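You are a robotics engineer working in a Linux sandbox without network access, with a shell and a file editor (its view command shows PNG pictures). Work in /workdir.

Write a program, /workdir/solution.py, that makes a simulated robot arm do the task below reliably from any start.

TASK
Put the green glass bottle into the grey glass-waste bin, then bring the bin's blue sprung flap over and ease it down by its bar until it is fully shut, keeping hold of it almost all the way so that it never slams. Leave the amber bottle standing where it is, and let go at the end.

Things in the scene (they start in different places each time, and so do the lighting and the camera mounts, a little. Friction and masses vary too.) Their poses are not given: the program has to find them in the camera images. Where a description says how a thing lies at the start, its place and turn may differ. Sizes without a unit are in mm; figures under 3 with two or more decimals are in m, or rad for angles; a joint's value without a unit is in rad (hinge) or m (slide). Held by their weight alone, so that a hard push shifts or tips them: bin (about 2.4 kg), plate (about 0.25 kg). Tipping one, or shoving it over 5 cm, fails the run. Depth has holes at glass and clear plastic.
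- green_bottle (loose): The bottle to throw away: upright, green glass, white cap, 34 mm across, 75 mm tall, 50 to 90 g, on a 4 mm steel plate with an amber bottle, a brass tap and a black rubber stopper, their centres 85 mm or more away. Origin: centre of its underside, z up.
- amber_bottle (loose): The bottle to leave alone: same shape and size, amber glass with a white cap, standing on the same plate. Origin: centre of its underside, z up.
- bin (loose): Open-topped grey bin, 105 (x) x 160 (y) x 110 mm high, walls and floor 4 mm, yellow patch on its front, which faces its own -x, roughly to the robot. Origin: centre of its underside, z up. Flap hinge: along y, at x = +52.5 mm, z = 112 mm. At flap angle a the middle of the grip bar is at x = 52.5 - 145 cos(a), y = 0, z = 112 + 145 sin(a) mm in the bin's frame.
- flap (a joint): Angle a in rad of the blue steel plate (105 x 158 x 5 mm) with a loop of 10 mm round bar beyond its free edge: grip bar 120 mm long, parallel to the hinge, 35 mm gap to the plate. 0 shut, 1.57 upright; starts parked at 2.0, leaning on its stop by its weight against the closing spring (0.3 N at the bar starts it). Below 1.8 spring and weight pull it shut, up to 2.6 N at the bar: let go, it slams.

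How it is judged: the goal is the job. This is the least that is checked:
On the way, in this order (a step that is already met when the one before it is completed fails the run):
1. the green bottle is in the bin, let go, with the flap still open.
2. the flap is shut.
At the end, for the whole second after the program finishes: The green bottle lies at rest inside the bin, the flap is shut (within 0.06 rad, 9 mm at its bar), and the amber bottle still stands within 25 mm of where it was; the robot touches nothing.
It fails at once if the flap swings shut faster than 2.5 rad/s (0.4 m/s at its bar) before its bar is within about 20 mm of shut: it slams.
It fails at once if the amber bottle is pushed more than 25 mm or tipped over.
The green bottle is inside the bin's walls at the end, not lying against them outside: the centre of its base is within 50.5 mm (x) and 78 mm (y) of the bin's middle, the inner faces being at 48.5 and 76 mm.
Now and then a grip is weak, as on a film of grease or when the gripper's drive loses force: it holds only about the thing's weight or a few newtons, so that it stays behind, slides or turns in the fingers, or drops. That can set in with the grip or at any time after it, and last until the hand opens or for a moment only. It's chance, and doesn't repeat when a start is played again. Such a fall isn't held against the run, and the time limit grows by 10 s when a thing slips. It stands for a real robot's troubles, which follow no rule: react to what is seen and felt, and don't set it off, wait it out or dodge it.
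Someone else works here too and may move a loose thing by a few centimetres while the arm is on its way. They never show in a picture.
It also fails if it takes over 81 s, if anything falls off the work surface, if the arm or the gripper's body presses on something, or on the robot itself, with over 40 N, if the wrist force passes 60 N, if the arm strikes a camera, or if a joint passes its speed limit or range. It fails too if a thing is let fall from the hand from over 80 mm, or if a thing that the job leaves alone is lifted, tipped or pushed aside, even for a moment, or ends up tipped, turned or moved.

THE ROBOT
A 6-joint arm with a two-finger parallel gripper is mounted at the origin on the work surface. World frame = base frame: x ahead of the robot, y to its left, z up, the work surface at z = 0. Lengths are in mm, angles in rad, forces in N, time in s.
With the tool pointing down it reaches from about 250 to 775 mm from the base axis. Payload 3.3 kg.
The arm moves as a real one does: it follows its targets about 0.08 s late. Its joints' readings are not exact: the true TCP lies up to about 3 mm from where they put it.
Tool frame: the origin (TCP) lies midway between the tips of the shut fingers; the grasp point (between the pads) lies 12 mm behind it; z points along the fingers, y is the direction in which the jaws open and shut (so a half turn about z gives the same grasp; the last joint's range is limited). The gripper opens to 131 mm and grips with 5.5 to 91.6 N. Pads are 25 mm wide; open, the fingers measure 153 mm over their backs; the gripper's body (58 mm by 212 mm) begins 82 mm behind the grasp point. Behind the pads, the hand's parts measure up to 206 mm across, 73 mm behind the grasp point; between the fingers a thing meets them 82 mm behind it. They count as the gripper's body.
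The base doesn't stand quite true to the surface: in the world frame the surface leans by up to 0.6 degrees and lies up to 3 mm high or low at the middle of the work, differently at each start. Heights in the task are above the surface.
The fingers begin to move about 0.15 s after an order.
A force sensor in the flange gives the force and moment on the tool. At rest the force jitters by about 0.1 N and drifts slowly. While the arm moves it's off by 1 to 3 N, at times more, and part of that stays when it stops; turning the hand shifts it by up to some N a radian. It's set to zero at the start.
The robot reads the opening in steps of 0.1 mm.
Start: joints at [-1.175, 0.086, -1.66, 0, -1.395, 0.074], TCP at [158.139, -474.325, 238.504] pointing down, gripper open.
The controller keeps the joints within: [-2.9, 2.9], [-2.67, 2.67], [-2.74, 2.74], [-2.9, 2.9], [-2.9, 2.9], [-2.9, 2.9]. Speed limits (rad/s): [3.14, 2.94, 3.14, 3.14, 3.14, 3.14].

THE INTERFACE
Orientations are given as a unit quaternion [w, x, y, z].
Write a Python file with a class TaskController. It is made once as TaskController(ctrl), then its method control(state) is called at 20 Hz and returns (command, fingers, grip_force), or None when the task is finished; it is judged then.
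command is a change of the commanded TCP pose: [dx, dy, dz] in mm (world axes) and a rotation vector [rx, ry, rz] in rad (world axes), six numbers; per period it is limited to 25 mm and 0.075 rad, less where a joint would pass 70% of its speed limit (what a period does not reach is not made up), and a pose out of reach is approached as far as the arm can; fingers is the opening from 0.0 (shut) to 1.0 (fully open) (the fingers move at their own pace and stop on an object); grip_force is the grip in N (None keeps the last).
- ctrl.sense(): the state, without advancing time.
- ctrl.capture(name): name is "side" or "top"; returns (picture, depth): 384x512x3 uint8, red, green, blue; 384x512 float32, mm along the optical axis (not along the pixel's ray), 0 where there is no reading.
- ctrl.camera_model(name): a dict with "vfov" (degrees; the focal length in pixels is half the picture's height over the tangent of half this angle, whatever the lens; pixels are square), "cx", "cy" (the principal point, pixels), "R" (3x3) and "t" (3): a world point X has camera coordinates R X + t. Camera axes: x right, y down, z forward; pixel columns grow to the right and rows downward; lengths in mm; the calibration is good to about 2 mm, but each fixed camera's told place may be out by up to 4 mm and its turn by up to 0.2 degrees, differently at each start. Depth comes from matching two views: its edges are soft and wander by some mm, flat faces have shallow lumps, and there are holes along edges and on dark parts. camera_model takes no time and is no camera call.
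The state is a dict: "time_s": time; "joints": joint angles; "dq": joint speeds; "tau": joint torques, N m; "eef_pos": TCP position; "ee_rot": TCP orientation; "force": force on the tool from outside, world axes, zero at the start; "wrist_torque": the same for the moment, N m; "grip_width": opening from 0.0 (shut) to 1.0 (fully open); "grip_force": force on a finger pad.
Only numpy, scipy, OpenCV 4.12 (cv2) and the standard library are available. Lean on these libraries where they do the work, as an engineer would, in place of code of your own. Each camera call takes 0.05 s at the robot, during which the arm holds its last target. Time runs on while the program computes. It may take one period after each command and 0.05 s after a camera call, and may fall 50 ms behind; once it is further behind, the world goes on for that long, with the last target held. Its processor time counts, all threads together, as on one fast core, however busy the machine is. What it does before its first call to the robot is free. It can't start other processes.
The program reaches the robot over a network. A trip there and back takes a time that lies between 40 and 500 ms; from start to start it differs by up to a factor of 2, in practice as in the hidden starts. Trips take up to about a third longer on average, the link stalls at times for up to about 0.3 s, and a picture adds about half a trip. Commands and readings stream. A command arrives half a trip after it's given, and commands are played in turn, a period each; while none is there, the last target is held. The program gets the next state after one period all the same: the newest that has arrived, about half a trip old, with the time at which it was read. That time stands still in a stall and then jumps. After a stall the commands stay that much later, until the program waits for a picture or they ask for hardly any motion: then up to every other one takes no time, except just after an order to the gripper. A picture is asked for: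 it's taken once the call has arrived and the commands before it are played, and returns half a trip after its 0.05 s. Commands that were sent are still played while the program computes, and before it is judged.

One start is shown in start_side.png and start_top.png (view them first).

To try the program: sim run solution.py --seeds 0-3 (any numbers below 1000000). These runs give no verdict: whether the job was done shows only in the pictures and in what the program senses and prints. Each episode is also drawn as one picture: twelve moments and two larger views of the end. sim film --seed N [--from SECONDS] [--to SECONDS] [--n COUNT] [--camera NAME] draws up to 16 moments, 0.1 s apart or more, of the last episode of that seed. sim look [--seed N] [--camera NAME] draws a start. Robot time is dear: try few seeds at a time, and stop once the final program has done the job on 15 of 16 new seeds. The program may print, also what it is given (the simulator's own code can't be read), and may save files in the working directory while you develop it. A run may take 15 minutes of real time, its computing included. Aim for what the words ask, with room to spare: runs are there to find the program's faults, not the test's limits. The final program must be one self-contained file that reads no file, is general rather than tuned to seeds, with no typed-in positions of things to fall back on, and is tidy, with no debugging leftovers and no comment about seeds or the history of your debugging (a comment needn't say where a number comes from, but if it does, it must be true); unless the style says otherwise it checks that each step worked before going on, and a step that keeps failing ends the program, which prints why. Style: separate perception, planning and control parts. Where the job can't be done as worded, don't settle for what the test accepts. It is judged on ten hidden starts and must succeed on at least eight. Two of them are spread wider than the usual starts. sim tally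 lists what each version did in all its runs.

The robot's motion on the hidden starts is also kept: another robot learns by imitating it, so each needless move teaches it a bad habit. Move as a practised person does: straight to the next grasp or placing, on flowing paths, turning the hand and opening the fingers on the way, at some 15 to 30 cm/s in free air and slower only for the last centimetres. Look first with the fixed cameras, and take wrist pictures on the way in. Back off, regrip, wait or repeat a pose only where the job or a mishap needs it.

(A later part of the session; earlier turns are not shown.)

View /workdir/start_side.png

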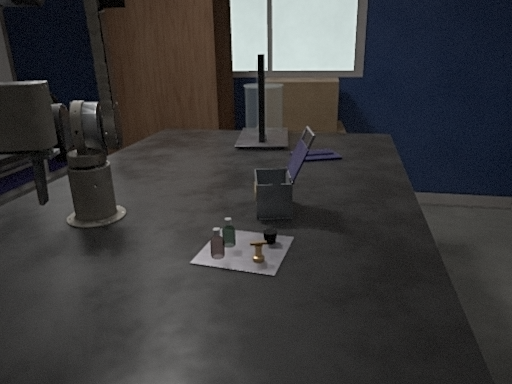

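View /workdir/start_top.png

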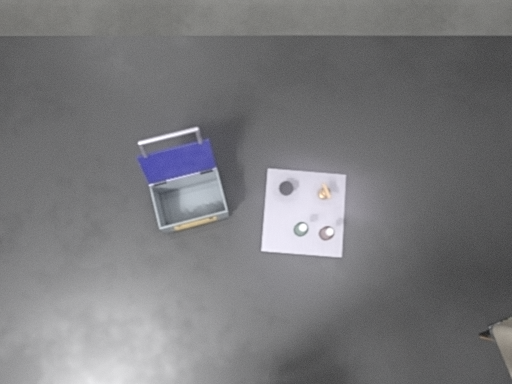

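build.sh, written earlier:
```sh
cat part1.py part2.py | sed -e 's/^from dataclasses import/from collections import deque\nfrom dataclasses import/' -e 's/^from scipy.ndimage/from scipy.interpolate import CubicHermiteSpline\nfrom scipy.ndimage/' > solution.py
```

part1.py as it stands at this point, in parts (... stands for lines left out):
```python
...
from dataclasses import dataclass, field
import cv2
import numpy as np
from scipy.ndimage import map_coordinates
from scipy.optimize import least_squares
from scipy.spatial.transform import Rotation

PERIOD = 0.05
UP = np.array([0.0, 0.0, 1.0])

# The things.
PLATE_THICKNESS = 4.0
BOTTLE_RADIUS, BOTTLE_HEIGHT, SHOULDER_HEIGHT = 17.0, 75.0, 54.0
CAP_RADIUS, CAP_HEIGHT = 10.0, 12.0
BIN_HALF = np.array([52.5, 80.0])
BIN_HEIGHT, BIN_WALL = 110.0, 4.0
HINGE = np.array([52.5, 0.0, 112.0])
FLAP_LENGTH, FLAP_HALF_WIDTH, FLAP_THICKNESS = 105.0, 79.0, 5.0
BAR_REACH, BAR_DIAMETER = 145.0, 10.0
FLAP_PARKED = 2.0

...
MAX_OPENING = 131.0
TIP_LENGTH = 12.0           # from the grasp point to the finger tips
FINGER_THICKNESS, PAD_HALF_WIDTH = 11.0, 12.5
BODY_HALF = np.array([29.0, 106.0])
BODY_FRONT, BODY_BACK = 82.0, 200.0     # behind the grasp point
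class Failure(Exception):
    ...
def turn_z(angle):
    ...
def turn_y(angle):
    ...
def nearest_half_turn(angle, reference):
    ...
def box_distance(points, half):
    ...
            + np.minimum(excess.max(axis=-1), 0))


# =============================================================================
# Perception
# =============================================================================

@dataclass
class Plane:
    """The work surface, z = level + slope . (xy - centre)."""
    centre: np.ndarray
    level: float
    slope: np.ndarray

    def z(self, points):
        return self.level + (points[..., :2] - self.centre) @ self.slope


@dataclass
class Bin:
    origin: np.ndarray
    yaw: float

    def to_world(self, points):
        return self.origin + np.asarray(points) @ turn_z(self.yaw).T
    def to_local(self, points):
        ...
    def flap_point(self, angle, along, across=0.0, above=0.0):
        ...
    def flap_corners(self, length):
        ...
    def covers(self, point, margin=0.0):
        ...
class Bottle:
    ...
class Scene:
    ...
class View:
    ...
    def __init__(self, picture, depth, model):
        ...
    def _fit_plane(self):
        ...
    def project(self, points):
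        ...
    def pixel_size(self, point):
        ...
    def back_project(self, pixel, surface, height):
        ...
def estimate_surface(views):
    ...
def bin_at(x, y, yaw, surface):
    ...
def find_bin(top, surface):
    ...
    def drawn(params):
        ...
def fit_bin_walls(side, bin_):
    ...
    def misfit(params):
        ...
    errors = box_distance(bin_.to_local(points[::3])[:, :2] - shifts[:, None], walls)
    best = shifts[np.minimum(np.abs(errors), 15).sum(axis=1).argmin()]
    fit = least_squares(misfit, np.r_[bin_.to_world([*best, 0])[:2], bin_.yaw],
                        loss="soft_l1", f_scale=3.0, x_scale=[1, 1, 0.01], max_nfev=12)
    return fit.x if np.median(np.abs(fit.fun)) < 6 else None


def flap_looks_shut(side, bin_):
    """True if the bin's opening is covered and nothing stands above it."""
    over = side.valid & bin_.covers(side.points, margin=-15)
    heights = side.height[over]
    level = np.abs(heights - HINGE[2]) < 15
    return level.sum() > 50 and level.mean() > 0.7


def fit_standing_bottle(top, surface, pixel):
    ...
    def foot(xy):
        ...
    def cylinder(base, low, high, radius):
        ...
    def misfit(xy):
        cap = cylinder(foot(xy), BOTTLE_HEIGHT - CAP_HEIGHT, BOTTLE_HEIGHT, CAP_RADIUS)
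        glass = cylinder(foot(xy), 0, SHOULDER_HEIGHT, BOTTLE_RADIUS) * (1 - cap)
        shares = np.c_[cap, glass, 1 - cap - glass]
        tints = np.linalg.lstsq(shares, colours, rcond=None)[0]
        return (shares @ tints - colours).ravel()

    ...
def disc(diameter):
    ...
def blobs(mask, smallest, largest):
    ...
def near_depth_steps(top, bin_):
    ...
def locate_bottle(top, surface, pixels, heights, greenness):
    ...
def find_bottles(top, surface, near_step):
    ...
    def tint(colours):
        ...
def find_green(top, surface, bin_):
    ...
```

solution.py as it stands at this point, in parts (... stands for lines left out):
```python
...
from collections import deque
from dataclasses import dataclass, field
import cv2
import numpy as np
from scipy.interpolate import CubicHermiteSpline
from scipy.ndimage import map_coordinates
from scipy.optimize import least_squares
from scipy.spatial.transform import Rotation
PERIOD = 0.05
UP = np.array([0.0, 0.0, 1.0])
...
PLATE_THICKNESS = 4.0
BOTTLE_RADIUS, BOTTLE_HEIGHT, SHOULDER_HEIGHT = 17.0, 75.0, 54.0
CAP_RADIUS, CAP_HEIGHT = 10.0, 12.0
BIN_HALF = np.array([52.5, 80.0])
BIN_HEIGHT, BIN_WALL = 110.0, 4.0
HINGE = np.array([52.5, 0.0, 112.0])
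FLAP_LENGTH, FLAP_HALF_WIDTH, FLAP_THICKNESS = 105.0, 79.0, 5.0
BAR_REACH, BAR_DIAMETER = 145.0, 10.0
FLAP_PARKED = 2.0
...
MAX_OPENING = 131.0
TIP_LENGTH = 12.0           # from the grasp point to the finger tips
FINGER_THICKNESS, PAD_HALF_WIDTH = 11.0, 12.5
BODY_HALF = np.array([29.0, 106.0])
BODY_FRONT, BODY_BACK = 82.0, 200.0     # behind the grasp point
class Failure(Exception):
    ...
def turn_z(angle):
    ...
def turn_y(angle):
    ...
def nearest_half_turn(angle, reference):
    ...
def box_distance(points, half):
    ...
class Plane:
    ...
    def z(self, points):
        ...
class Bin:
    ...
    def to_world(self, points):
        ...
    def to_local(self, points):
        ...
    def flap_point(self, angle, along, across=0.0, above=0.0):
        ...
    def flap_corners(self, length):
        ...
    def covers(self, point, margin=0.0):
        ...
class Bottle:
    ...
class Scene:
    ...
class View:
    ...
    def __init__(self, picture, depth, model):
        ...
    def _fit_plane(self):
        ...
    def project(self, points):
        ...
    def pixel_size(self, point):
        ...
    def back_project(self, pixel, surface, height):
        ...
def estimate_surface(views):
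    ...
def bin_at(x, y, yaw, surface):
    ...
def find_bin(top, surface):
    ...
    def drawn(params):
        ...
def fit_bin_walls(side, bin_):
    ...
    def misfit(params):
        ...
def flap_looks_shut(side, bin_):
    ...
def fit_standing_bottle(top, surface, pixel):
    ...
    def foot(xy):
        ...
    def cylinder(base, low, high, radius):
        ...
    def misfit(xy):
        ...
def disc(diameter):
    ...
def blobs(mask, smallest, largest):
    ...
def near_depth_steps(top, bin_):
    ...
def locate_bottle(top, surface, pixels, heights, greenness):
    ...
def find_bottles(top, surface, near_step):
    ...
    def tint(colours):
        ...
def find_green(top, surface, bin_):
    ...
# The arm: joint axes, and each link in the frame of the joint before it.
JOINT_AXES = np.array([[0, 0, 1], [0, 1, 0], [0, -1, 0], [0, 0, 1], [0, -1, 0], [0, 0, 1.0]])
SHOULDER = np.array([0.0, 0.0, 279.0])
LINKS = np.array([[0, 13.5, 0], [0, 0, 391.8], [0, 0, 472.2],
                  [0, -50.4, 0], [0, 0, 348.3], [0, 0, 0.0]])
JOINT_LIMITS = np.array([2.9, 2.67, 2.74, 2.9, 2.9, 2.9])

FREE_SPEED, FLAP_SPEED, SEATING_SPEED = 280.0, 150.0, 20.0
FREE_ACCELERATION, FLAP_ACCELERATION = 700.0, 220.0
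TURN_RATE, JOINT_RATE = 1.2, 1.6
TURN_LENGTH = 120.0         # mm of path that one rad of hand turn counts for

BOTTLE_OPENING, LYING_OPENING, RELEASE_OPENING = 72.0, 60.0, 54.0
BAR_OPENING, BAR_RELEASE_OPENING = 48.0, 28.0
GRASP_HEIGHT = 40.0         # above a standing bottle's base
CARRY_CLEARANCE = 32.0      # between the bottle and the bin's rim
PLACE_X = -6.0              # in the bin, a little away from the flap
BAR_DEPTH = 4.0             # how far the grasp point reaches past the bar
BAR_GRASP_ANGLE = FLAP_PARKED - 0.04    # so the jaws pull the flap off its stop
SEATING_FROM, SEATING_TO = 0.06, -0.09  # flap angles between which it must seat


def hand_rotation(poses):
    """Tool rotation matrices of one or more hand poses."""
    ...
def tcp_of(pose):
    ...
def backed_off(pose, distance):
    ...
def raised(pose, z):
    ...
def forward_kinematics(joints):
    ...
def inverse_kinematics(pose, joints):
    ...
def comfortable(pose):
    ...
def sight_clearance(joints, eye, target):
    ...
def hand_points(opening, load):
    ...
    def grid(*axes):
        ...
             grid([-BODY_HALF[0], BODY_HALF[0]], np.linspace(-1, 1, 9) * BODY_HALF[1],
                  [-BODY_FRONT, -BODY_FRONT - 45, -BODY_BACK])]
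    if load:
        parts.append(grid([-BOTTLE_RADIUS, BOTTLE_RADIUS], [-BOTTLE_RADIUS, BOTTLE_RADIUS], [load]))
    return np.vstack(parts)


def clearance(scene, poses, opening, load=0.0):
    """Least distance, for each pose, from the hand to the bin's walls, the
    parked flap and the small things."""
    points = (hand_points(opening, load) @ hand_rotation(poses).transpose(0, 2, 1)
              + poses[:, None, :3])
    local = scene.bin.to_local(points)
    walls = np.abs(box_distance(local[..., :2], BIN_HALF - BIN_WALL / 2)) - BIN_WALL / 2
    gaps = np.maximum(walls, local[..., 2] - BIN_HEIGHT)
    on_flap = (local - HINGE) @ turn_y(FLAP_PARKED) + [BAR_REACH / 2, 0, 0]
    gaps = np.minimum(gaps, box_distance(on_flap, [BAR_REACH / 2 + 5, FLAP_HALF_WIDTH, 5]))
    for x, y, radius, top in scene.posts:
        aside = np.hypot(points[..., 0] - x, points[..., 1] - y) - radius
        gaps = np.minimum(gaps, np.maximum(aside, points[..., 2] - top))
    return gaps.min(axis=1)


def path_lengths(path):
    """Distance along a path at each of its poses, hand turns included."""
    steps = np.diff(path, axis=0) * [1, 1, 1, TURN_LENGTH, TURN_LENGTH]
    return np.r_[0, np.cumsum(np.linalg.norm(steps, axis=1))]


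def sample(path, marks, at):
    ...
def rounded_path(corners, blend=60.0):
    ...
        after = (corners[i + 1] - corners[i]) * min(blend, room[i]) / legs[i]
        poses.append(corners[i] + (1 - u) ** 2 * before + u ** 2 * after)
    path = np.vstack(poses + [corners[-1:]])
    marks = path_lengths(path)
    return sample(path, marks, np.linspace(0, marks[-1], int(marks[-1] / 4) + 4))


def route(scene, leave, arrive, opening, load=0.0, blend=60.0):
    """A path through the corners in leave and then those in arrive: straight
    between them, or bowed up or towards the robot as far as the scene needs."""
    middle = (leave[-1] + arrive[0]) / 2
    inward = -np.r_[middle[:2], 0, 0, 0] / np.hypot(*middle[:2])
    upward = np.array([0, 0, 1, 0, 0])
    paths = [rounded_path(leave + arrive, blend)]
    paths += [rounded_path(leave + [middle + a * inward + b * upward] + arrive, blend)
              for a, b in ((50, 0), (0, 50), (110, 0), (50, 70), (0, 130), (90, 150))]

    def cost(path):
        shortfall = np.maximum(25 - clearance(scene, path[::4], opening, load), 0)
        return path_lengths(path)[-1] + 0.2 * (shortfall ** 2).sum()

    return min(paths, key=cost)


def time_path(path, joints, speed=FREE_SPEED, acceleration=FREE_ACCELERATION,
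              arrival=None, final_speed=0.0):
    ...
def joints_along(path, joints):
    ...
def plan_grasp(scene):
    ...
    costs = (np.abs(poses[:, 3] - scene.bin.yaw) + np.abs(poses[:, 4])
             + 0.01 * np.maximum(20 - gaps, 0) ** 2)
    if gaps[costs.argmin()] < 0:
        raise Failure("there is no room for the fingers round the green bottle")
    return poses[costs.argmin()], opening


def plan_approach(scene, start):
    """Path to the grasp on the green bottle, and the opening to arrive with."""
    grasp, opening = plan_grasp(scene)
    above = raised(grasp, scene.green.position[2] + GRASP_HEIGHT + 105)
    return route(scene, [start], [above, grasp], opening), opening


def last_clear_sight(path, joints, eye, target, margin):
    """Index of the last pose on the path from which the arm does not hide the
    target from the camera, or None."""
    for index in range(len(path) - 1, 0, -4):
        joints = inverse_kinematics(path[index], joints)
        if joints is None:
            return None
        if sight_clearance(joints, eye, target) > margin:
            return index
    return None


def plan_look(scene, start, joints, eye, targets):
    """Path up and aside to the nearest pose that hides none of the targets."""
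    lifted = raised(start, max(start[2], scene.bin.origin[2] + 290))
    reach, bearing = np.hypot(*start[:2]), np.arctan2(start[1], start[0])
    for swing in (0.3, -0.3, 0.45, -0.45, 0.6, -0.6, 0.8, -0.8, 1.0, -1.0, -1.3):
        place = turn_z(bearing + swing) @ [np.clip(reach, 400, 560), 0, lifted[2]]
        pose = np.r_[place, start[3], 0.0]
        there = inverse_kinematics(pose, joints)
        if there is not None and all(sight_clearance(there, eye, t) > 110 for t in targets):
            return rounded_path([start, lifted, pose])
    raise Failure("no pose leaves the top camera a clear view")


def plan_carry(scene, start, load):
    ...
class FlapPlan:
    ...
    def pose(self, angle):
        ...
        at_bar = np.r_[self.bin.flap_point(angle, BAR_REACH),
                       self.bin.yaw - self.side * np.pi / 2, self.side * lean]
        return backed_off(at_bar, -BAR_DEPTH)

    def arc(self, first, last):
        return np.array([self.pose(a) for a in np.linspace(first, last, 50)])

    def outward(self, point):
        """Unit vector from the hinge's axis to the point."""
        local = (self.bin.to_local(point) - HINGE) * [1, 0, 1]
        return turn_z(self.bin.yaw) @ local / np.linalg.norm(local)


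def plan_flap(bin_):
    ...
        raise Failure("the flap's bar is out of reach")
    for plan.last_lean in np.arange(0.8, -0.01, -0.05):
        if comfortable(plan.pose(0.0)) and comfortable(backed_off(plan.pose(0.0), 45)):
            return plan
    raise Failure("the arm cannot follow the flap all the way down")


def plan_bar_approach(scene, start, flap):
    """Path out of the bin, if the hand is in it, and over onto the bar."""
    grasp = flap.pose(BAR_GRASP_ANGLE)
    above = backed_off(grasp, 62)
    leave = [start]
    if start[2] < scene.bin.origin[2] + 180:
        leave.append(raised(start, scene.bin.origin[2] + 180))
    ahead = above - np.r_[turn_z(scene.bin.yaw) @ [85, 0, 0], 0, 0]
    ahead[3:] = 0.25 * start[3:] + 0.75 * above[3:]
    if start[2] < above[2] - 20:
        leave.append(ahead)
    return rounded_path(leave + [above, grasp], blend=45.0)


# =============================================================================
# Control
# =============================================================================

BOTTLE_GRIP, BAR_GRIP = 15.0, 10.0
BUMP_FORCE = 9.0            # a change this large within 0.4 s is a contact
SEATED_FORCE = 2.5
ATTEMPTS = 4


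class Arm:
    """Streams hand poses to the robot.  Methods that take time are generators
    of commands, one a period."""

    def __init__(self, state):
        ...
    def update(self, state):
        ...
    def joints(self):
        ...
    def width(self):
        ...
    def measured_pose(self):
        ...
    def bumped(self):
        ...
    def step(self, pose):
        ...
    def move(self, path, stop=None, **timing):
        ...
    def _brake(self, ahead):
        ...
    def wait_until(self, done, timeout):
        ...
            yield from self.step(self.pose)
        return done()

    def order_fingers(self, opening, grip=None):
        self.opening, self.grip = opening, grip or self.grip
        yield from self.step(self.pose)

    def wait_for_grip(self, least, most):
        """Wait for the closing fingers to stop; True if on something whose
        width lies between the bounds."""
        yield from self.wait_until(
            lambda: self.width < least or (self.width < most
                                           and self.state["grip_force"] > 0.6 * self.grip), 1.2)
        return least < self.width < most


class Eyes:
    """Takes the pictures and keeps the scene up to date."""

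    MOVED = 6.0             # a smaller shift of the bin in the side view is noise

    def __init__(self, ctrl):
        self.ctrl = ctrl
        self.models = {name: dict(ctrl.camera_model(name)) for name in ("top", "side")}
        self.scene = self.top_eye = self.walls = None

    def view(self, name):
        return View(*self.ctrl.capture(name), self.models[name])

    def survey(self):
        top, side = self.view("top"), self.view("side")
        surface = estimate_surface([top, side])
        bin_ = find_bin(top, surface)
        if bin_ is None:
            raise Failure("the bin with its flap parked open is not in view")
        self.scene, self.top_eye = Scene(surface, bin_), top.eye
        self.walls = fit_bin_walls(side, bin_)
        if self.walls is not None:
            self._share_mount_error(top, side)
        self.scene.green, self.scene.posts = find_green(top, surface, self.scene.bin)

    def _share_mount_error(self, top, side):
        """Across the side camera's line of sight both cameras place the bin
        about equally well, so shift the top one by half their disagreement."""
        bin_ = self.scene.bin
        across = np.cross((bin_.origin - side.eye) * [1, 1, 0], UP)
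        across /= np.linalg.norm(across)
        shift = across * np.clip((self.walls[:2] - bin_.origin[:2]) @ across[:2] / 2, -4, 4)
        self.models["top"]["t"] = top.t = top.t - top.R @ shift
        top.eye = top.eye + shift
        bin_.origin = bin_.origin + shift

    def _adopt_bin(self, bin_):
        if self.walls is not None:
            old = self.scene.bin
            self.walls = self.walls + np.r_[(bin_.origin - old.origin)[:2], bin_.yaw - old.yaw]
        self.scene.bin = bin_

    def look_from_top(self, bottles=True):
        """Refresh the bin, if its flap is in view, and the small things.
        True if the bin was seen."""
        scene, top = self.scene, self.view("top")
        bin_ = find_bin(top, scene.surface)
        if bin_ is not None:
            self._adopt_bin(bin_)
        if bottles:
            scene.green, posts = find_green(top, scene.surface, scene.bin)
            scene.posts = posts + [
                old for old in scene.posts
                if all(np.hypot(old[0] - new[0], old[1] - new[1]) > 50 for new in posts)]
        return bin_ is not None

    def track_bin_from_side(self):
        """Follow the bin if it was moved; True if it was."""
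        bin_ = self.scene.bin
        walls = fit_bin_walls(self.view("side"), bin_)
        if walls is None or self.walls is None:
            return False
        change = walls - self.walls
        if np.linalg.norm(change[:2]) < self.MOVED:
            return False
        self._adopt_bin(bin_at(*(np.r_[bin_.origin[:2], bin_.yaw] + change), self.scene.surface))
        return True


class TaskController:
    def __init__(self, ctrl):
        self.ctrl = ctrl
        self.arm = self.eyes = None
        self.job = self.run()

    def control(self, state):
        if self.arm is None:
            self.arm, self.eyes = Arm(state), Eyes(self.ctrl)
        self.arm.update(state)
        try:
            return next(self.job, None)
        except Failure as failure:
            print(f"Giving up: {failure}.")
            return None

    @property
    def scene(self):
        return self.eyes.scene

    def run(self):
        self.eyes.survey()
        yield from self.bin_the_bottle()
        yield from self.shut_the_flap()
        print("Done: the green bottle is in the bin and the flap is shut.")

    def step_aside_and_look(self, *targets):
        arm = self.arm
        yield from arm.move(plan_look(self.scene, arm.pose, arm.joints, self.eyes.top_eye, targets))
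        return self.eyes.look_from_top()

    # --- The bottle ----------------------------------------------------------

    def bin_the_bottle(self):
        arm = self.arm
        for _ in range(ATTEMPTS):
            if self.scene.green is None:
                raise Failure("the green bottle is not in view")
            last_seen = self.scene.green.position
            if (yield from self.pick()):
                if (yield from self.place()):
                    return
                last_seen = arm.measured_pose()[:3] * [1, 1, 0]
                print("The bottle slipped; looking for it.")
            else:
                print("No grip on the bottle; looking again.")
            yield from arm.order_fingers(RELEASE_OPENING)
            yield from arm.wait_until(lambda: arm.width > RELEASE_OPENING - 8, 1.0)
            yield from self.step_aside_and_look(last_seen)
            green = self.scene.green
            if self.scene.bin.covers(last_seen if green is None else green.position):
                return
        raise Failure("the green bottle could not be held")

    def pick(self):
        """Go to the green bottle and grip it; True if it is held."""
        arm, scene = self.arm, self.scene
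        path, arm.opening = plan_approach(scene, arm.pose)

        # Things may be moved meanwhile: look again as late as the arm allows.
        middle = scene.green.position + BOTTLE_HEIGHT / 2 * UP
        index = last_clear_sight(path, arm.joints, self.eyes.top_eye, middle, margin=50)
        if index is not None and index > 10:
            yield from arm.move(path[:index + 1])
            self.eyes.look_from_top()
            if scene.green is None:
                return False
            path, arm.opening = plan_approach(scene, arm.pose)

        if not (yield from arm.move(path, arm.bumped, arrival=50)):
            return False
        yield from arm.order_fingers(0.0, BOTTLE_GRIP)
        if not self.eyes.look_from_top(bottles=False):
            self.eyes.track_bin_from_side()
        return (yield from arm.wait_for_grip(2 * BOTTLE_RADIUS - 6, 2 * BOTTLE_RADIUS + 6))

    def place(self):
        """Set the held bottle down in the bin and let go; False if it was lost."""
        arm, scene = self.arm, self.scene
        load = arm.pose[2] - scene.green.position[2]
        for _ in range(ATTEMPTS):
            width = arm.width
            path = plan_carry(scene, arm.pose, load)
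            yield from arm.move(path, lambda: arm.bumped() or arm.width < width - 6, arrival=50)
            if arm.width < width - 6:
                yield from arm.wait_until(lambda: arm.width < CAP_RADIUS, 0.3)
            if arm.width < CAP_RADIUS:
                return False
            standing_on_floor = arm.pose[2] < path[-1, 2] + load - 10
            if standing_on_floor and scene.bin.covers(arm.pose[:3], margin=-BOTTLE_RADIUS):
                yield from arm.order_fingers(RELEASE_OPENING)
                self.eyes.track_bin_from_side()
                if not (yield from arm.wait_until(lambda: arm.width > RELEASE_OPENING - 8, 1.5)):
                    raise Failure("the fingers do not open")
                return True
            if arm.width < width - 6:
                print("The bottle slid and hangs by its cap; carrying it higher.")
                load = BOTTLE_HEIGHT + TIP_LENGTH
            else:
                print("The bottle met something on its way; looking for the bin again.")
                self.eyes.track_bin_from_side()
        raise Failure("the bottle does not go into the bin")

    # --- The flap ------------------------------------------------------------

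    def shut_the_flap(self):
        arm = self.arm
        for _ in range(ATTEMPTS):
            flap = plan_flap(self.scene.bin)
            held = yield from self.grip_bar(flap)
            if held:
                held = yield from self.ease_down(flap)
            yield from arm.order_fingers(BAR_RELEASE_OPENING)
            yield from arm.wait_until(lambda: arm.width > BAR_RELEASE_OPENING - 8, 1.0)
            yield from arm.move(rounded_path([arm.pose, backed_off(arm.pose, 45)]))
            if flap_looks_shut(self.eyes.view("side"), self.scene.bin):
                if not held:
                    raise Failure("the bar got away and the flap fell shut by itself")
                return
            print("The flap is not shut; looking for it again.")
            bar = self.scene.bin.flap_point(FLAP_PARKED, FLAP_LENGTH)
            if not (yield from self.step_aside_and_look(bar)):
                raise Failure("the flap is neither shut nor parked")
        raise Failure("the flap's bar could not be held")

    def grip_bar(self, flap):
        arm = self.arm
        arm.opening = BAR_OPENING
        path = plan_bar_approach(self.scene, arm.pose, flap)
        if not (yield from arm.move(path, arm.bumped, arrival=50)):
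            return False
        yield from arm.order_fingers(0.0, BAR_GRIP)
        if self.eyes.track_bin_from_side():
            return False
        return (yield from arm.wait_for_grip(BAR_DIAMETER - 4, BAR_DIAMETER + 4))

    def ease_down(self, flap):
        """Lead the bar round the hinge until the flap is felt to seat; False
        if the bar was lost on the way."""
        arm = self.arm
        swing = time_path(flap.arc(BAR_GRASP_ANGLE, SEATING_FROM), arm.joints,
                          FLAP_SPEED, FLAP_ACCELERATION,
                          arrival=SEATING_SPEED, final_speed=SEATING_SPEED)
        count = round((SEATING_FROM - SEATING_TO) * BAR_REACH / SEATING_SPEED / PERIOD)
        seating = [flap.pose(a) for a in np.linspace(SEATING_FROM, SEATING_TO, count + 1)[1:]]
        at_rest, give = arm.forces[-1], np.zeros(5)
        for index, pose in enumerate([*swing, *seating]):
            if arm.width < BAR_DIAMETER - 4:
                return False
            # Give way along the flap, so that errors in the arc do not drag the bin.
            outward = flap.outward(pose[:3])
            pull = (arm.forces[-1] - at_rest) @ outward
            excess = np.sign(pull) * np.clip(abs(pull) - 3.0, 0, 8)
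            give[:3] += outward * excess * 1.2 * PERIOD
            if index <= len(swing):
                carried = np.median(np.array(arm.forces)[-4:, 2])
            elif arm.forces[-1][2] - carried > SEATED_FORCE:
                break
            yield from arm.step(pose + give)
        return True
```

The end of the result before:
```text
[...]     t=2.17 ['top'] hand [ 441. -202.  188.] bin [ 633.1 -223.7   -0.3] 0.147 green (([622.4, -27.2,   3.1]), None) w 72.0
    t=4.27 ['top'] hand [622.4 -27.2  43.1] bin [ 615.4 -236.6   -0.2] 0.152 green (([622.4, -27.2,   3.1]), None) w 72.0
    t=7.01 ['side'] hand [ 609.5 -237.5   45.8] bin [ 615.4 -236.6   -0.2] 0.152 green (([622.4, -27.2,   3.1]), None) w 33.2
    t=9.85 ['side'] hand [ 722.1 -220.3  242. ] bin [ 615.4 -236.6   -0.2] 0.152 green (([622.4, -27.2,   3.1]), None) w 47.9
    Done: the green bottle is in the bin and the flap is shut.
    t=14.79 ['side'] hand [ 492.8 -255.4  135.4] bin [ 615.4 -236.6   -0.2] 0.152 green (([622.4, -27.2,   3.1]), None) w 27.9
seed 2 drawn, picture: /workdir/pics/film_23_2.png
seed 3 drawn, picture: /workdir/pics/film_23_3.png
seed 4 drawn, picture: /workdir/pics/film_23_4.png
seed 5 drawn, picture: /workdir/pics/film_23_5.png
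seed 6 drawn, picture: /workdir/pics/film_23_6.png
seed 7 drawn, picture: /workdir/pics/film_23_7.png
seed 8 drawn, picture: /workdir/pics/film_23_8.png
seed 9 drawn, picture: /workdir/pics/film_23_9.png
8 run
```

```bash
cd /workdir; cat > nd.py <<'E'
import pickle,glob
from solution import *
np.set_printoptions(suppress=True,precision=1,linewidth=170)
for f in sorted(glob.glob('data/r_*'))[2:]:
    d=pickle.load(open(f,'rb'));o=d['scene']['o']
    for x,t,o0 in((441.4,5.6,(423.6,46.1)),(555.7,2.1,(568.1,-109.8)),(549.6,6.2,(545.3,176.1)),(615.4,4.2,(633.2,-224))):
        if abs(o[0]-x)<.2:
            for st,p,_ in d['log']:
                if -.45<st['time_s']-t<.2 and round(st['time_s']*20)%2: r=st['eef_pos']-np.r_[o0,0];print(x,round(st['time_s'],2),r,np.linalg.norm(r).round(),np.linalg.norm(r-[0,0,55]).round(),np.linalg.norm(r[:2]).round())
E
python3 nd.py; sim film --seed 8 --from 5.7 --to 7.2 --n 16
```

```text
555.7 1.75 [-279.8 -118.8  198.4] 363.0 336.0 304.0
555.7 1.85 [-266.9  -94.9  194.5] 344.0 316.0 283.0
555.7 1.95 [-254.1  -70.9  190.6] 325.0 297.0 264.0
555.7 2.05 [-241.1  -47.1  187.7] 309.0 279.0 246.0
555.7 2.15 [-228.4  -24.   185. ] 295.0 264.0 230.0
555.7 2.25 [-219.4   -4.9  181. ] 284.0 253.0 219.0
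441.4 5.16 [  -8.  -218.2  171.9] 278.0 248.0 218.0
441.4 5.26 [ -16.5 -191.7  172.1] 258.0 225.0 192.0
441.4 5.36 [ -21.4 -164.5  172.3] 239.0 203.0 166.0
441.4 5.46 [ -22.6 -136.8  172.5] 221.0 182.0 139.0
441.4 5.56 [ -20.6 -108.8  172.6] 205.0 162.0 111.0
441.4 5.65 [-17.6 -83.3 172.7] 193.0 145.0 85.0
441.4 5.76 [-15.2 -53.5 171.6] 180.0 129.0 56.0
549.6 5.76 [ -12. -208.  172.] 270.0 239.0 208.0
549.6 5.86 [ -11.2 -180.4  172.1] 250.0 215.0 181.0
549.6 5.96 [ -11.5 -153.   172.1] 231.0 193.0 153.0
549.6 6.06 [ -10.7 -125.5  172.6] 214.0 172.0 126.0
549.6 6.16 [ -8.8 -97.8 172.9] 199.0 153.0 98.0
549.6 6.26 [ -7.6 -70.2 172.9] 187.0 137.0 71.0
549.6 6.35 [ -6.7 -45.5 171.6] 178.0 125.0 46.0
615.4 3.77 [-10.3 196.  100.3] 220.0 201.0 196.0
615.4 3.87 [ -6.9 198.   79.6] 214.0 200.0 198.0
615.4 3.97 [ -7.9 198.   62.9] 208.0 198.0 198.0
615.4 4.07 [ -9.  198.   50.7] 205.0 198.0 198.0
615.4 4.17 [ -9.5 197.9  41.8] 203.0 199.0 198.0
615.4 4.27 [ -9.9 197.9  35.2] 201.0 199.0 198.0
picture: /workdir/pics/part_0_8.png
```

```bash
cd /workdir; python3 - <<'E'
s=open('part1.py').read()
s=s.replace('''def flap_looks_shut''','''def bottle_looks_unmoved(before, after, bottle):
    """True if a standing bottle's cap and shoulder are at the same place in
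    two side views."""
    col, row = np.round(before.project(bottle.position + NECK_HEIGHT * UP)).astype(int)
    slack = 4
    template = before.rgb[row - 5:row + 9, col - 6:col + 7]
    region = after.rgb[row - 5 - slack:row + 9 + slack, col - 6 - slack:col + 7 + slack]
    if region.shape[:2] != (14 + 2 * slack, 13 + 2 * slack):
        return False
    _, best, _, place = cv2.minMaxLoc(cv2.matchTemplate(region, template, cv2.TM_CCOEFF_NORMED))
    return best > 0.7 and place == (slack, slack)


def flap_looks_shut''')
s=s.replace('''BOTTLE_RADIUS, BOTTLE_HEIGHT, SHOULDER_HEIGHT = 17.0, 75.0, 54.0
CAP_RADIUS, CAP_HEIGHT = 10.0, 12.0
''','''BOTTLE_RADIUS, BOTTLE_HEIGHT = 17.0, 75.0
SHOULDER_HEIGHT, NECK_HEIGHT, CAP_RADIUS = 54.0, 63.0, 10.0
''').replace("BOTTLE_HEIGHT - CAP_HEIGHT","NECK_HEIGHT")
open('part1.py','w').write(s)

s=open('part2.py').read()
def between(a,b,new):
    global s
    i=s.index(a);j=s.index(b,i) if b else len(s)
    s=s[:i]+new+s[j:]
s=s.replace('''CARRY_CLEARANCE = 32.0      # between the bottle and the bin's rim
PLACE_X = -6.0              # in the bin, a little away from the flap
''','''HOVER_GAP = 30.0            # finger tips over the cap, or bottle over the rim
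''')
between("def clearance(","def path_lengths",'''def obstacle_distance(scene, points):
    """Distance from points to the bin's walls, the parked flap and the small
    things other than the green bottle."""
    local = scene.bin.to_local(points)
    walls = np.abs(box_distance(local[..., :2], BIN_HALF - BIN_WALL / 2)) - BIN_WALL / 2
    gaps = np.maximum(walls, local[..., 2] - BIN_HEIGHT)
    on_flap = (local - HINGE) @ turn_y(FLAP_PARKED) + [BAR_REACH / 2, 0, 0]
    gaps = np.minimum(gaps, box_distance(on_flap, [BAR_REACH / 2 + 5, FLAP_HALF_WIDTH, 5]))
    for x, y, radius, top in scene.posts:
        aside = np.hypot(points[..., 0] - x, points[..., 1] - y) - radius
        gaps = np.minimum(gaps, np.maximum(aside, points[..., 2] - top))
    return gaps


def clearance(scene, poses, opening, load=0.0):
    """Least distance from the hand to an obstacle, for each pose."""
    points = (hand_points(opening, load) @ hand_rotation(poses).transpose(0, 2, 1)
              + poses[:, None, :3])
    return obstacle_distance(scene, points).min(axis=1)


''')
s=s.replace("def route(scene, leave, arrive, opening, load=0.0, blend=60.0):","def route(scene, leave, arrive, opening, load=0.0):").replace("arrive, blend)","arrive)")
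between("def plan_approach","def last_clear",'''def plan_approach(scene, start, grasp, opening, to_hover=False):
    """Path to the grasp on the green bottle, or only to a hover above it."""
    hover = raised(grasp, scene.green.position[2] + BOTTLE_HEIGHT + HOVER_GAP + TIP_LENGTH)
    above = raised(hover, hover[2] + 30)
    return route(scene, [start], [above, hover if to_hover else grasp], opening)


def cap_in_sight(scene, eye):
    """True if the green bottle stands with nothing between its cap and the camera."""
    line = np.linspace(scene.green.position + NECK_HEIGHT * UP, eye, 300)
    return scene.green.heading is None and obstacle_distance(scene, line).min() > 3


''')
between("def plan_look","@dataclass\nclass FlapPlan",'''def plan_look(scene, start, joints, eye, target, margin):
    """Path up and aside to the nearest pose in which the arm stays the margin
    away from the camera's sight of the target."""
    lifted = raised(start, max(start[2], scene.bin.origin[2] + 290))
    reach, bearing = np.hypot(*start[:2]), np.arctan2(start[1], start[0])
    for swing in np.outer(np.arange(0.3, 1.6, 0.15), [-1, 1]).ravel():
        place = turn_z(bearing + swing) @ [np.clip(reach, 400, 560), 0, lifted[2]]
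        pose = np.r_[place, start[3] + swing / 2, 0.0]
        there = inverse_kinematics(pose, joints)
        if (there is not None and np.all(np.abs(there) < JOINT_LIMITS - 0.1)
                and abs(bearing + swing) < 1.3 and sight_clearance(there, eye, target) > margin):
            return rounded_path([start, lifted, pose])
    raise Failure("no pose leaves the top camera a clear view")


def place_pose(bin_, start):
    """Where the hand lets go: in the bin's middle, the jaws along its length."""
    return np.r_[bin_.to_world([0, 0, BIN_WALL + GRASP_HEIGHT + 2]),
                 nearest_half_turn(bin_.yaw, start[3]), 0.0]


def plan_carry(scene, start, load):
    """Path that takes the held bottle up and to a hover over the bin."""
    z = max(start[2], scene.bin.origin[2] + BIN_HEIGHT + HOVER_GAP + load)
    hover = raised(place_pose(scene.bin, start), z)
    return route(scene, [start, raised(start, z)], [hover], 2 * BOTTLE_RADIUS, load)


def plan_descent(start, goal):
    """Path down to the goal that makes up any offset in its first part."""
    return rounded_path([start, raised(goal, start[2] - 12), goal], blend=15.0)


''')
s=s.replace('''    def outward(self, point):''','''    def angle_at(self, pose):
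        """The flap's angle when its bar is held in the given pose."""
        x, _, z = self.bin.to_local(backed_off(pose, BAR_DEPTH)[:3]) - HINGE
        return np.arctan2(z, -x)

    def outward(self, point):''')
between("def plan_bar_approach","# ======",'''def plan_bar_approach(bin_, start, flap):
    """Path out of the bin, if the hand is in it, and over onto the bar."""
    grasp = flap.pose(BAR_GRASP_ANGLE)
    above = backed_off(grasp, 62)
    corners = [start]
    if bin_.covers(start[:3]) and start[2] < bin_.origin[2] + BIN_HEIGHT:
        # The hand's body must be above the bar before it has turned far.
        before = np.r_[above[:3] - turn_z(bin_.yaw) @ [85, 0, 0],
                       0.25 * start[3:] + 0.75 * above[3:]]
        corners += [raised(start, bin_.origin[2] + 180), before]
    return rounded_path(corners + [above, grasp], blend=45.0)


''')
between("class Eyes",None,'''class Eyes:
    """Takes the pictures and keeps the scene up to date."""

    MOVED = 6.0             # a smaller shift of the bin in the side view is noise

    def __init__(self, ctrl):
        self.ctrl = ctrl
        self.models = {name: dict(ctrl.camera_model(name)) for name in ("top", "side")}
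        self.scene = None
        self.top_eye = None
        self.first_side = None
        self.walls = None   # what fit_bin_walls gives while the bin is at scene.bin

    def view(self, name):
        return View(*self.ctrl.capture(name), self.models[name])

    def survey(self):
        """Find everything, with the arm out of the way."""
        top, side = self.view("top"), self.view("side")
        surface = estimate_surface([top, side])
        bin_ = find_bin(top, surface)
        if bin_ is None:
            raise Failure("the bin with its flap parked open is not in view")
        self.scene, self.top_eye, self.first_side = Scene(surface, bin_), top.eye, side
        self.walls = fit_bin_walls(side, bin_)
        if self.walls is not None:
            self._share_mount_error(top, side)
        self.scene.green, self.scene.posts = find_green(top, surface, bin_)

    def _share_mount_error(self, top, side):
        """Across the side camera's line of sight both cameras place the bin
        about equally well, so shift the top one by half their disagreement."""
        bin_ = self.scene.bin
        across = np.cross(bin_.origin - side.eye, UP)
        across /= np.linalg.norm(across)
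        shift = across * np.clip((self.walls[:2] - bin_.origin[:2]) @ across[:2] / 2, -4, 4)
        self.models["top"]["t"] = top.t = top.t - top.R @ shift
        top.eye = top.eye + shift
        bin_.origin = bin_.origin + shift

    def _adopt_bin(self, bin_):
        if self.walls is not None:
            old = self.scene.bin
            self.walls = self.walls + np.r_[(bin_.origin - old.origin)[:2], bin_.yaw - old.yaw]
        self.scene.bin = bin_

    def look_from_top(self):
        """Find the small things again, and the bin if its parked flap is in
        view; True if it is."""
        scene, top = self.scene, self.view("top")
        bin_ = find_bin(top, scene.surface)
        if bin_ is not None:
            self._adopt_bin(bin_)
        scene.green, posts = find_green(top, scene.surface, scene.bin)
        hidden = [old for old in scene.posts
                  if all(np.hypot(old[0] - new[0], old[1] - new[1]) > 50 for new in posts)]
        scene.posts = posts + hidden
        return bin_ is not None

    def track_bin(self, side=None):
        """Follow the bin, if the side view shows that it was moved."""
        bin_ = self.scene.bin
        walls = fit_bin_walls(side or self.view("side"), bin_)
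        if walls is not None and self.walls is not None:
            change = walls - self.walls
            if np.linalg.norm(change[:2]) > self.MOVED:
                self._adopt_bin(bin_at(*(np.r_[bin_.origin[:2], bin_.yaw] + change),
                                       self.scene.surface))

    def bottle_unmoved(self):
        """True if the green bottle still stands as in the survey."""
        return bottle_looks_unmoved(self.first_side, self.view("side"), self.scene.green)


class TaskController:
    def __init__(self, ctrl):
        self.ctrl = ctrl
        self.arm = self.eyes = None
        self.job = self.run()

    def control(self, state):
        if self.arm is None:
            self.arm, self.eyes = Arm(state), Eyes(self.ctrl)
        self.arm.update(state)
        try:
            return next(self.job, None)
        except Failure as failure:
            print(f"Giving up: {failure}.")
            return None

    @property
    def scene(self):
        return self.eyes.scene

    def run(self):
        self.eyes.survey()
        if self.scene.green is None:
            raise Failure("the green bottle is not in view")
        yield from self.bin_the_bottle()
        yield from self.shut_the_flap()
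        print("Done: the green bottle is in the bin and the flap is shut.")

    def step_aside(self, target, margin=110):
        arm = self.arm
        yield from arm.move(plan_look(self.scene, arm.pose, arm.joints,
                                      self.eyes.top_eye, target, margin))

    # --- The bottle ----------------------------------------------------------

    def bin_the_bottle(self):
        arm = self.arm
        for attempt in range(ATTEMPTS):
            last_seen = self.scene.green.position
            if not (yield from self.pick(as_surveyed=attempt == 0)):
                print("The bottle is not where it was; looking for it.")
            elif not (yield from self.place()):
                print("The bottle slipped; looking for it.")
                last_seen = arm.measured_pose()[:3] * [1, 1, 0]
            else:
                return
            if arm.opening < RELEASE_OPENING:
                yield from arm.let_go(RELEASE_OPENING)
            if (yield from self.find_bottle_again(last_seen)):
                return
        raise Failure("the green bottle could not be held")

    def find_bottle_again(self, last_seen):
        """Look for the green bottle round where it was; True if it is in the bin."""
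        scene = self.scene
        for margin in (110, 240):
            yield from self.step_aside(last_seen, margin)
            self.eyes.look_from_top()
            if scene.green is not None:
                return scene.bin.covers(scene.green.position)
            if scene.bin.covers(last_seen, margin=-BOTTLE_RADIUS):
                break
        if not scene.bin.covers(last_seen, margin=40):
            raise Failure("the green bottle is not in view any more")
        print("It fell at the bin and is not outside it, so a wall must hide it inside.")
        return True

    def pick(self, as_surveyed):
        """Go to the green bottle and grip it; True if it is held.  It may be
        moved meanwhile, so it is looked at again as late as a camera can see it."""
        arm, eyes, scene = self.arm, self.eyes, self.scene
        grasp, arm.opening = plan_grasp(scene)
        if as_surveyed and cap_in_sight(scene, eyes.first_side.eye):
            path = plan_approach(scene, arm.pose, grasp, arm.opening, to_hover=True)
            if not (yield from arm.move(path, arm.bumped)) or not eyes.bottle_unmoved():
                return False
            path = rounded_path([arm.pose, grasp])
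        else:
            path = plan_approach(scene, arm.pose, grasp, arm.opening)
            middle = scene.green.position + BOTTLE_HEIGHT / 2 * UP
            index = last_clear_sight(path, arm.joints, eyes.top_eye, middle, margin=45)
            if index is not None and index > 15:
                yield from arm.move(path[:index + 1])
                eyes.look_from_top()
                if scene.green is None:
                    return False
                grasp, arm.opening = plan_grasp(scene)
                path = plan_approach(scene, arm.pose, grasp, arm.opening)

        if not (yield from arm.move(path, arm.bumped, arrival=ARRIVAL_SPEED)):
            return False
        yield from arm.order_fingers(0.0, BOTTLE_GRIP)
        eyes.track_bin()
        return (yield from arm.wait_for_grip(2 * BOTTLE_RADIUS - 6, 2 * BOTTLE_RADIUS + 6))

    def place(self):
        """Set the held bottle down in the bin and let go; False if it was lost."""
        arm, scene = self.arm, self.scene
        load, width = arm.pose[2] - scene.green.position[2], arm.width

        def slipped():
            return arm.width < width - 6

        def trouble():
            return arm.bumped() or slipped()

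        for _ in range(ATTEMPTS):
            if (yield from arm.move(plan_carry(scene, arm.pose, load), trouble)):
                self.eyes.track_bin()
                goal = place_pose(scene.bin, arm.pose)
                if load > BOTTLE_HEIGHT:
                    goal[2] += NECK_HEIGHT - GRASP_HEIGHT
                yield from arm.move(plan_descent(arm.pose, goal), trouble, arrival=ARRIVAL_SPEED)
            low = arm.measured_pose()[2] < scene.bin.origin[2] + BIN_HEIGHT
            if low and scene.bin.covers(arm.pose[:3], margin=-BOTTLE_RADIUS):
                yield from arm.let_go(RELEASE_OPENING, meanwhile=self.eyes.track_bin)
                return True
            if not slipped():
                print("The bottle met something on its way; lifting it clear.")
                load += 20
                self.eyes.track_bin()
            elif (yield from arm.wait_until(lambda: arm.width < CAP_RADIUS, 0.3)):
                return False
            else:
                print("The bottle slid and hangs by its cap; carrying it higher.")
                load, width = BOTTLE_HEIGHT + TIP_LENGTH, arm.width
        raise Failure("the bottle does not go into the bin")

    # --- The flap ------------------------------------------------------------

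    def shut_the_flap(self):
        arm = self.arm
        for _ in range(ATTEMPTS):
            flap = plan_flap(self.scene.bin)
            eased = (yield from self.grip_bar(flap)) and (yield from self.ease_down(flap))
            yield from arm.let_go(max(arm.opening, BAR_RELEASE_OPENING))
            yield from arm.move(rounded_path([arm.pose, backed_off(arm.pose, 45)]))
            if flap_looks_shut(self.eyes.view("side"), self.scene.bin):
                if not eased:
                    raise Failure("the bar got away and the flap fell shut by itself")
                return
            print("The flap is not shut; looking for it again.")
            yield from self.step_aside(self.scene.bin.flap_point(FLAP_PARKED, FLAP_LENGTH / 2), 130)
            if not self.eyes.look_from_top():
                raise Failure("the flap is seen neither shut nor parked")
        raise Failure("the flap's bar could not be held")

    def grip_bar(self, flap):
        """Go to the parked flap's bar and grip it; True if it is held."""
        arm = self.arm
        arm.opening = BAR_OPENING
        path = plan_bar_approach(self.scene.bin, arm.pose, flap)
        if not (yield from arm.move(path, arm.bumped, arrival=ARRIVAL_SPEED)):
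            return False
        yield from arm.order_fingers(0.0, BAR_GRIP)
        self.eyes.track_bin()
        flap.bin = self.scene.bin
        return (yield from arm.wait_for_grip(BAR_DIAMETER - 4, BAR_DIAMETER + 4))

    def ease_down(self, flap):
        """Lead the bar round the hinge until the flap is felt to seat; False
        if the bar was lost on the way."""
        arm = self.arm
        angle = flap.angle_at(arm.pose)
        swing = time_path(flap.arc(angle, SEATING_FROM), arm.joints, FLAP_SPEED,
                          FLAP_ACCELERATION, arrival=SEATING_SPEED, final_speed=SEATING_SPEED)
        step = SEATING_SPEED * PERIOD / BAR_REACH
        seating = [flap.pose(a) for a in np.arange(SEATING_FROM - step, SEATING_TO, -step)]
        offset = arm.pose - flap.pose(angle)
        at_rest = carrying = arm.forces[-1]
        for index, pose in enumerate([*swing, *seating]):
            if arm.width < BAR_DIAMETER - 4:
                return False
            if index <= len(swing):
                carrying = np.median(np.array(arm.forces)[-4:], axis=0)
            elif (arm.forces[-1] - carrying)[2] > SEATED_FORCE:
                break
            # Give way along the flap, so that errors in the arc do not drag the bin.
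            outward = flap.outward(pose[:3])
            pull = (arm.forces[-1] - at_rest) @ outward
            excess = np.sign(pull) * np.clip(abs(pull) - FORCE_NOISE, 0, 8)
            offset[:3] += outward * excess * GIVE * PERIOD
            yield from arm.step(pose + offset)
        return True
''')
s=s.replace('''SEATED_FORCE = 2.5
''','''SEATED_FORCE = 2.5          # upward change when the flap comes to rest on the rim
FORCE_NOISE = 3.0           # of the wrist sensor while the arm moves
GIVE = 1.2                  # mm/s that the hand yields for each N beyond that
''')
s=s.replace("FREE_SPEED, FLAP_SPEED, SEATING_SPEED = 280.0, 150.0, 20.0","FREE_SPEED, ARRIVAL_SPEED = 280.0, 50.0\nFLAP_SPEED, SEATING_SPEED = 160.0, 22.0")
s=s.replace('''    def wait_for_grip(''','''    def let_go(self, opening, meanwhile=None):
        yield from self.order_fingers(opening)
        if meanwhile is not None:
            meanwhile()
        if not (yield from self.wait_until(lambda: self.width > opening - 8, 2.0)):
            raise Failure("the fingers do not open")

    def wait_for_grip(''')
s=s.replace("self.grip), 1.2)","self.grip), 1.5)")
open('part2.py','w').write(s)
E
sh build.sh; cat > t3.py <<'E'
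import pickle,glob
from solution import *
class C:
    def __init__(s,d): s.d=d
    def camera_model(s,n): return s.d['models'][n]
    def capture(s,n): return [p for p in s.d['pics'] if p[0]==n][0][3]
for f in sorted(glob.glob('data/r_*')):
    d=pickle.load(open(f,'rb'));e=Eyes(C(d));e.survey();sc=e.scene
    am=[p for p in sc.posts if p[2]==17][0];A=Bottle(np.r_[am[:2],am[3]-75],0)
    S=[View(*p[3],d['models']['side']) for p in d['pics'] if p[0]=='side']
    print(sc.bin.origin.round(),cap_in_sight(sc,e.first_side.eye),[bottle_looks_unmoved(S[0],s,A) for s in S[1:]],[bottle_looks_unmoved(S[0],s,sc.green) for s in S[1:]],[bool(flap_looks_shut(s,Bin(d['scene']['o'],d['scene']['yaw']))) for s in S])
E
python3 t3.py; sim run dev.py --seeds 10-15 | sed 's/array//g'
```

```text
[575. 176.   3.] True [False, False, False] [False, False, False] [False, False, False, True]
[435. -41.  -1.] True [True, True, True] [False, False, False] [False, False, False, True]
[ 568. -110.   -1.] True [False, True, True] [False, False, False] [False, False, False, True]
[501.  90.   2.] True [True, True, True] [False, False, False] [False, False, False, True]
[ 595. -279.   -2.] True [False, True, True] [False, False, False] [False, False, False, True]
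[424.  46.   1.] True [True, True, True] [False, False, False] [False, False, False, True]
[439. 129.   1.] True [True, True, True] [False, False, False] [False, False, False, True]
[ 546. -129.   -1.] True [False, True, True] [False, False, False] [False, False, False, True]
[545. 176.   0.] True [True, True, True] [False, False, False] [False, False, False, True]
[ 633. -224.   -0.] True [False, False, False] [False, False, False] [False, False, False, True]
seed 10: ran (16.36 s)
  peaks (forces smoothed over 0.04 s; joint_speed as a share of its limit): {'wrist_N': 10.61, 'joint_speed': 0.43}
  printed:
    t=0.00 ['top', 'side'] hand [ 158.1 -474.1  250.1] bin [499.8 176.3   2.1] -0.187 green (([ 434.7, -125. ,    4.7]), None) w 131.0
    t=2.49 ['side'] hand [ 434.7 -125.   121.7] bin [499.8 176.3   2.1] -0.187 green (([ 434.7, -125. ,    4.7]), None) w 72.0
    t=3.53 ['side'] hand [ 434.7 -125.    44.7] bin [499.8 176.3   2.1] -0.187 green (([ 434.7, -125. ,    4.7]), None) w 72.0
    t=5.98 ['side'] hand [499.8 176.3 182.1] bin [499.8 176.3   2.1] -0.187 green (([ 434.7, -125. ,    4.7]), None) w 33.2
    t=7.28 ['side'] hand [499.8 176.3  48.1] bin [499.8 176.3   2.1] -0.187 green (([ 434.7, -125. ,    4.7]), None) w 33.2
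    t=10.13 ['side'] hand [605.4 156.3 244.2] bin [499.8 176.3   2.1] -0.187 green (([ 434.7, -125. ,    4.7]), None) w 47.9
    Done: the green bottle is in the bin and the flap is shut.
    t=14.82 ['side'] hand [382.1 198.6 136.8] bin [499.8 176.3   2.1] -0.187 green (([ 434.7, -125. ,    4.7]), None) w 28.1
seed 11: ran (17.23 s)
  peaks (forces smoothed over 0.04 s; joint_speed as a share of its limit): {'wrist_N': 17.09, 'joint_speed': 0.41}
  printed:
    t=0.00 ['top', 'side'] hand [ 158.1 -474.1  250.1] bin [594.9  67.6   0.1] -0.240 green (([ 639.9, -242. ,    5.8]), None) w 131.0
    t=2.89 ['side'] hand [ 639.9 -242.   122.8] bin [594.9  67.6   0.1] -0.240 green (([ 639.9, -242. ,    5.8]), None) w 72.0
    t=4.00 ['side'] hand [ 639.9 -242.    45.8] bin [594.9  67.6   0.1] -0.240 green (([ 639.9, -242. ,    5.8]), None) w 72.0
    t=6.51 ['side'] hand [594.9  67.6 180.1] bin [594.9  67.6   0.1] -0.240 green (([ 639.9, -242. ,    5.8]), None) w 33.1
    t=7.88 ['side'] hand [594.9  67.6  46.1] bin [594.9  67.6   0.1] -0.240 green (([ 639.9, -242. ,    5.8]), None) w 33.1
    t=10.79 ['side'] hand [699.3  42.  242.3] bin [594.9  67.6   0.1] -0.240 green (([ 639.9, -242. ,    5.8]), None) w 47.9
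    Done: the green bottle is in the bin and the flap is shut.
    t=15.61 ['side'] hand [482.2  95.1 137.3] bin [594.9  67.6   0.1] -0.240 green (([ 639.9, -242. ,    5.8]), None) w 28.1
seed 12: ran (18.2 s)
  peaks (forces smoothed over 0.04 s; joint_speed as a share of its limit): {'wrist_N': 13.53, 'joint_speed': 0.38}
  printed:
    t=0.00 ['top', 'side'] hand [ 158.1 -474.1  250.1] bin [ 447.2 -102.8    1.5] -0.146 green (([428.3, 229.5,   4.2]), None) w 131.0
    t=2.62 ['top'] hand [331.4 -22.8 186.7] bin [ 447.3 -102.6    1.5] -0.150 green (([428.3, 229.5,   4.2]), None) w 72.0
    t=4.86 ['side'] hand [428.3 229.5  44.2] bin [ 447.3 -102.6    1.5] -0.150 green (([428.3, 229.5,   4.2]), None) w 72.0
    t=7.39 ['side'] hand [ 447.3 -102.6  181.5] bin [ 447.3 -102.6    1.5] -0.150 green (([428.3, 229.5,   4.2]), None) w 33.3
    t=8.78 ['side'] hand [ 447.3 -102.6   47.5] bin [ 447.3 -102.6    1.5] -0.150 green (([428.3, 229.5,   4.2]), None) w 33.3
    t=11.71 ['side'] hand [ 553.7 -118.7  243.6] bin [ 447.3 -102.6    1.5] -0.150 green (([428.3, 229.5,   4.2]), None) w 47.9
    Done: the green bottle is in the bin and the flap is shut.
    t=16.54 ['side'] hand [340.5 -86.5 142.6] bin [ 447.3 -102.6    1.5] -0.150 green (([428.3, 229.5,   4.2]), None) w 27.9
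seed 13: ran (17.21 s)
  peaks (forces smoothed over 0.04 s; joint_speed as a share of its limit): {'wrist_N': 13.43, 'joint_speed': 0.4}; upsets: ['bin was moved 32 mm at 2.1 s']
  printed:
    t=0.00 ['top', 'side'] hand [ 158.1 -474.1  250.1] bin [ 621.8 -214.8    0.3] -0.122 green (([621.6,  47. ,   5.1]), None) w 131.0
    t=3.33 ['side'] hand [621.6  47.  122.1] bin [ 621.8 -214.8    0.3] -0.122 green (([621.6,  47. ,   5.1]), None) w 72.0
    t=4.38 ['side'] hand [621.6  47.   45.1] bin [ 603.6 -242.4    0.3] -0.140 green (([621.6,  47. ,   5.1]), None) w 72.0
    t=6.72 ['side'] hand [ 603.6 -242.4  180.3] bin [ 603.6 -242.4    0.3] -0.140 green (([621.6,  47. ,   5.1]), None) w 33.2
    t=8.01 ['side'] hand [ 603.6 -242.4   46.3] bin [ 603.6 -242.4    0.3] -0.140 green (([621.6,  47. ,   5.1]), None) w 33.2
    t=10.89 ['side'] hand [ 710.4 -257.5  242.5] bin [ 603.6 -242.4    0.3] -0.140 green (([621.6,  47. ,   5.1]), None) w 47.9
    Done: the green bottle is in the bin and the flap is shut.
    t=15.68 ['side'] hand [ 492.7 -226.8  138.6] bin [ 603.6 -242.4    0.3] -0.140 green (([621.6,  47. ,   5.1]), None) w 27.9
seed 14: ran (18.32 s)
  peaks (forces smoothed over 0.04 s; joint_speed as a share of its limit): {'wrist_N': 11.72, 'joint_speed': 0.41}
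  printed:
    t=0.00 ['top', 'side'] hand [ 158.1 -474.1  250.1] bin [638.8 -87.7   1. ] 0.212 green (([645.6, 198. ,   4.1]), None) w 131.0
    t=3.96 ['side'] hand [645.6 198.  121.1] bin [638.8 -87.7   1. ] 0.212 green (([645.6, 198. ,   4.1]), None) w 72.0
    t=5.08 ['side'] hand [645.6 198.   44.1] bin [638.8 -87.7   1. ] 0.212 green (([645.6, 198. ,   4.1]), None) w 72.0
    t=7.49 ['side'] hand [638.8 -87.7 181. ] bin [638.8 -87.7   1. ] 0.212 green (([645.6, 198. ,   4.1]), None) w 33.3
    t=8.86 ['side'] hand [638.8 -87.7  47. ] bin [644.9 -86.2   1. ] 0.152 green (([645.6, 198. ,   4.1]), None) w 33.3
    t=11.82 ['side'] hand [751.5 -69.8 243.2] bin [644.9 -86.2   1. ] 0.152 green (([645.6, 198. ,   4.1]), None) w 47.9
    Done: the green bottle is in the bin and the flap is shut.
    t=16.69 ['side'] hand [ 532.  -103.5  140.6] bin [644.9 -86.2   1. ] 0.152 green (([645.6, 198. ,   4.1]), None) w 27.9
seed 15: ran (1.85 s)
  peaks (forces smoothed over 0.04 s; joint_speed as a share of its limit): {'wrist_N': 0.02, 'joint_speed': 0.0}
  printed:
    Giving up: the green bottle is not in view.
    t=0.00 ['top', 'side'] hand [ 158.1 -474.1  250.1] bin [601.1 121.9  -0.6] -0.247 green None w 131.0
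seed 10 drawn, picture: /workdir/pics/film_29_10.png
seed 11 drawn, picture: /workdir/pics/film_29_11.png
seed 12 drawn, picture: /workdir/pics/film_29_12.png
seed 13 drawn, picture: /workdir/pics/film_29_13.png
seed 14 drawn, picture: /workdir/pics/film_29_14.png
6 run
```

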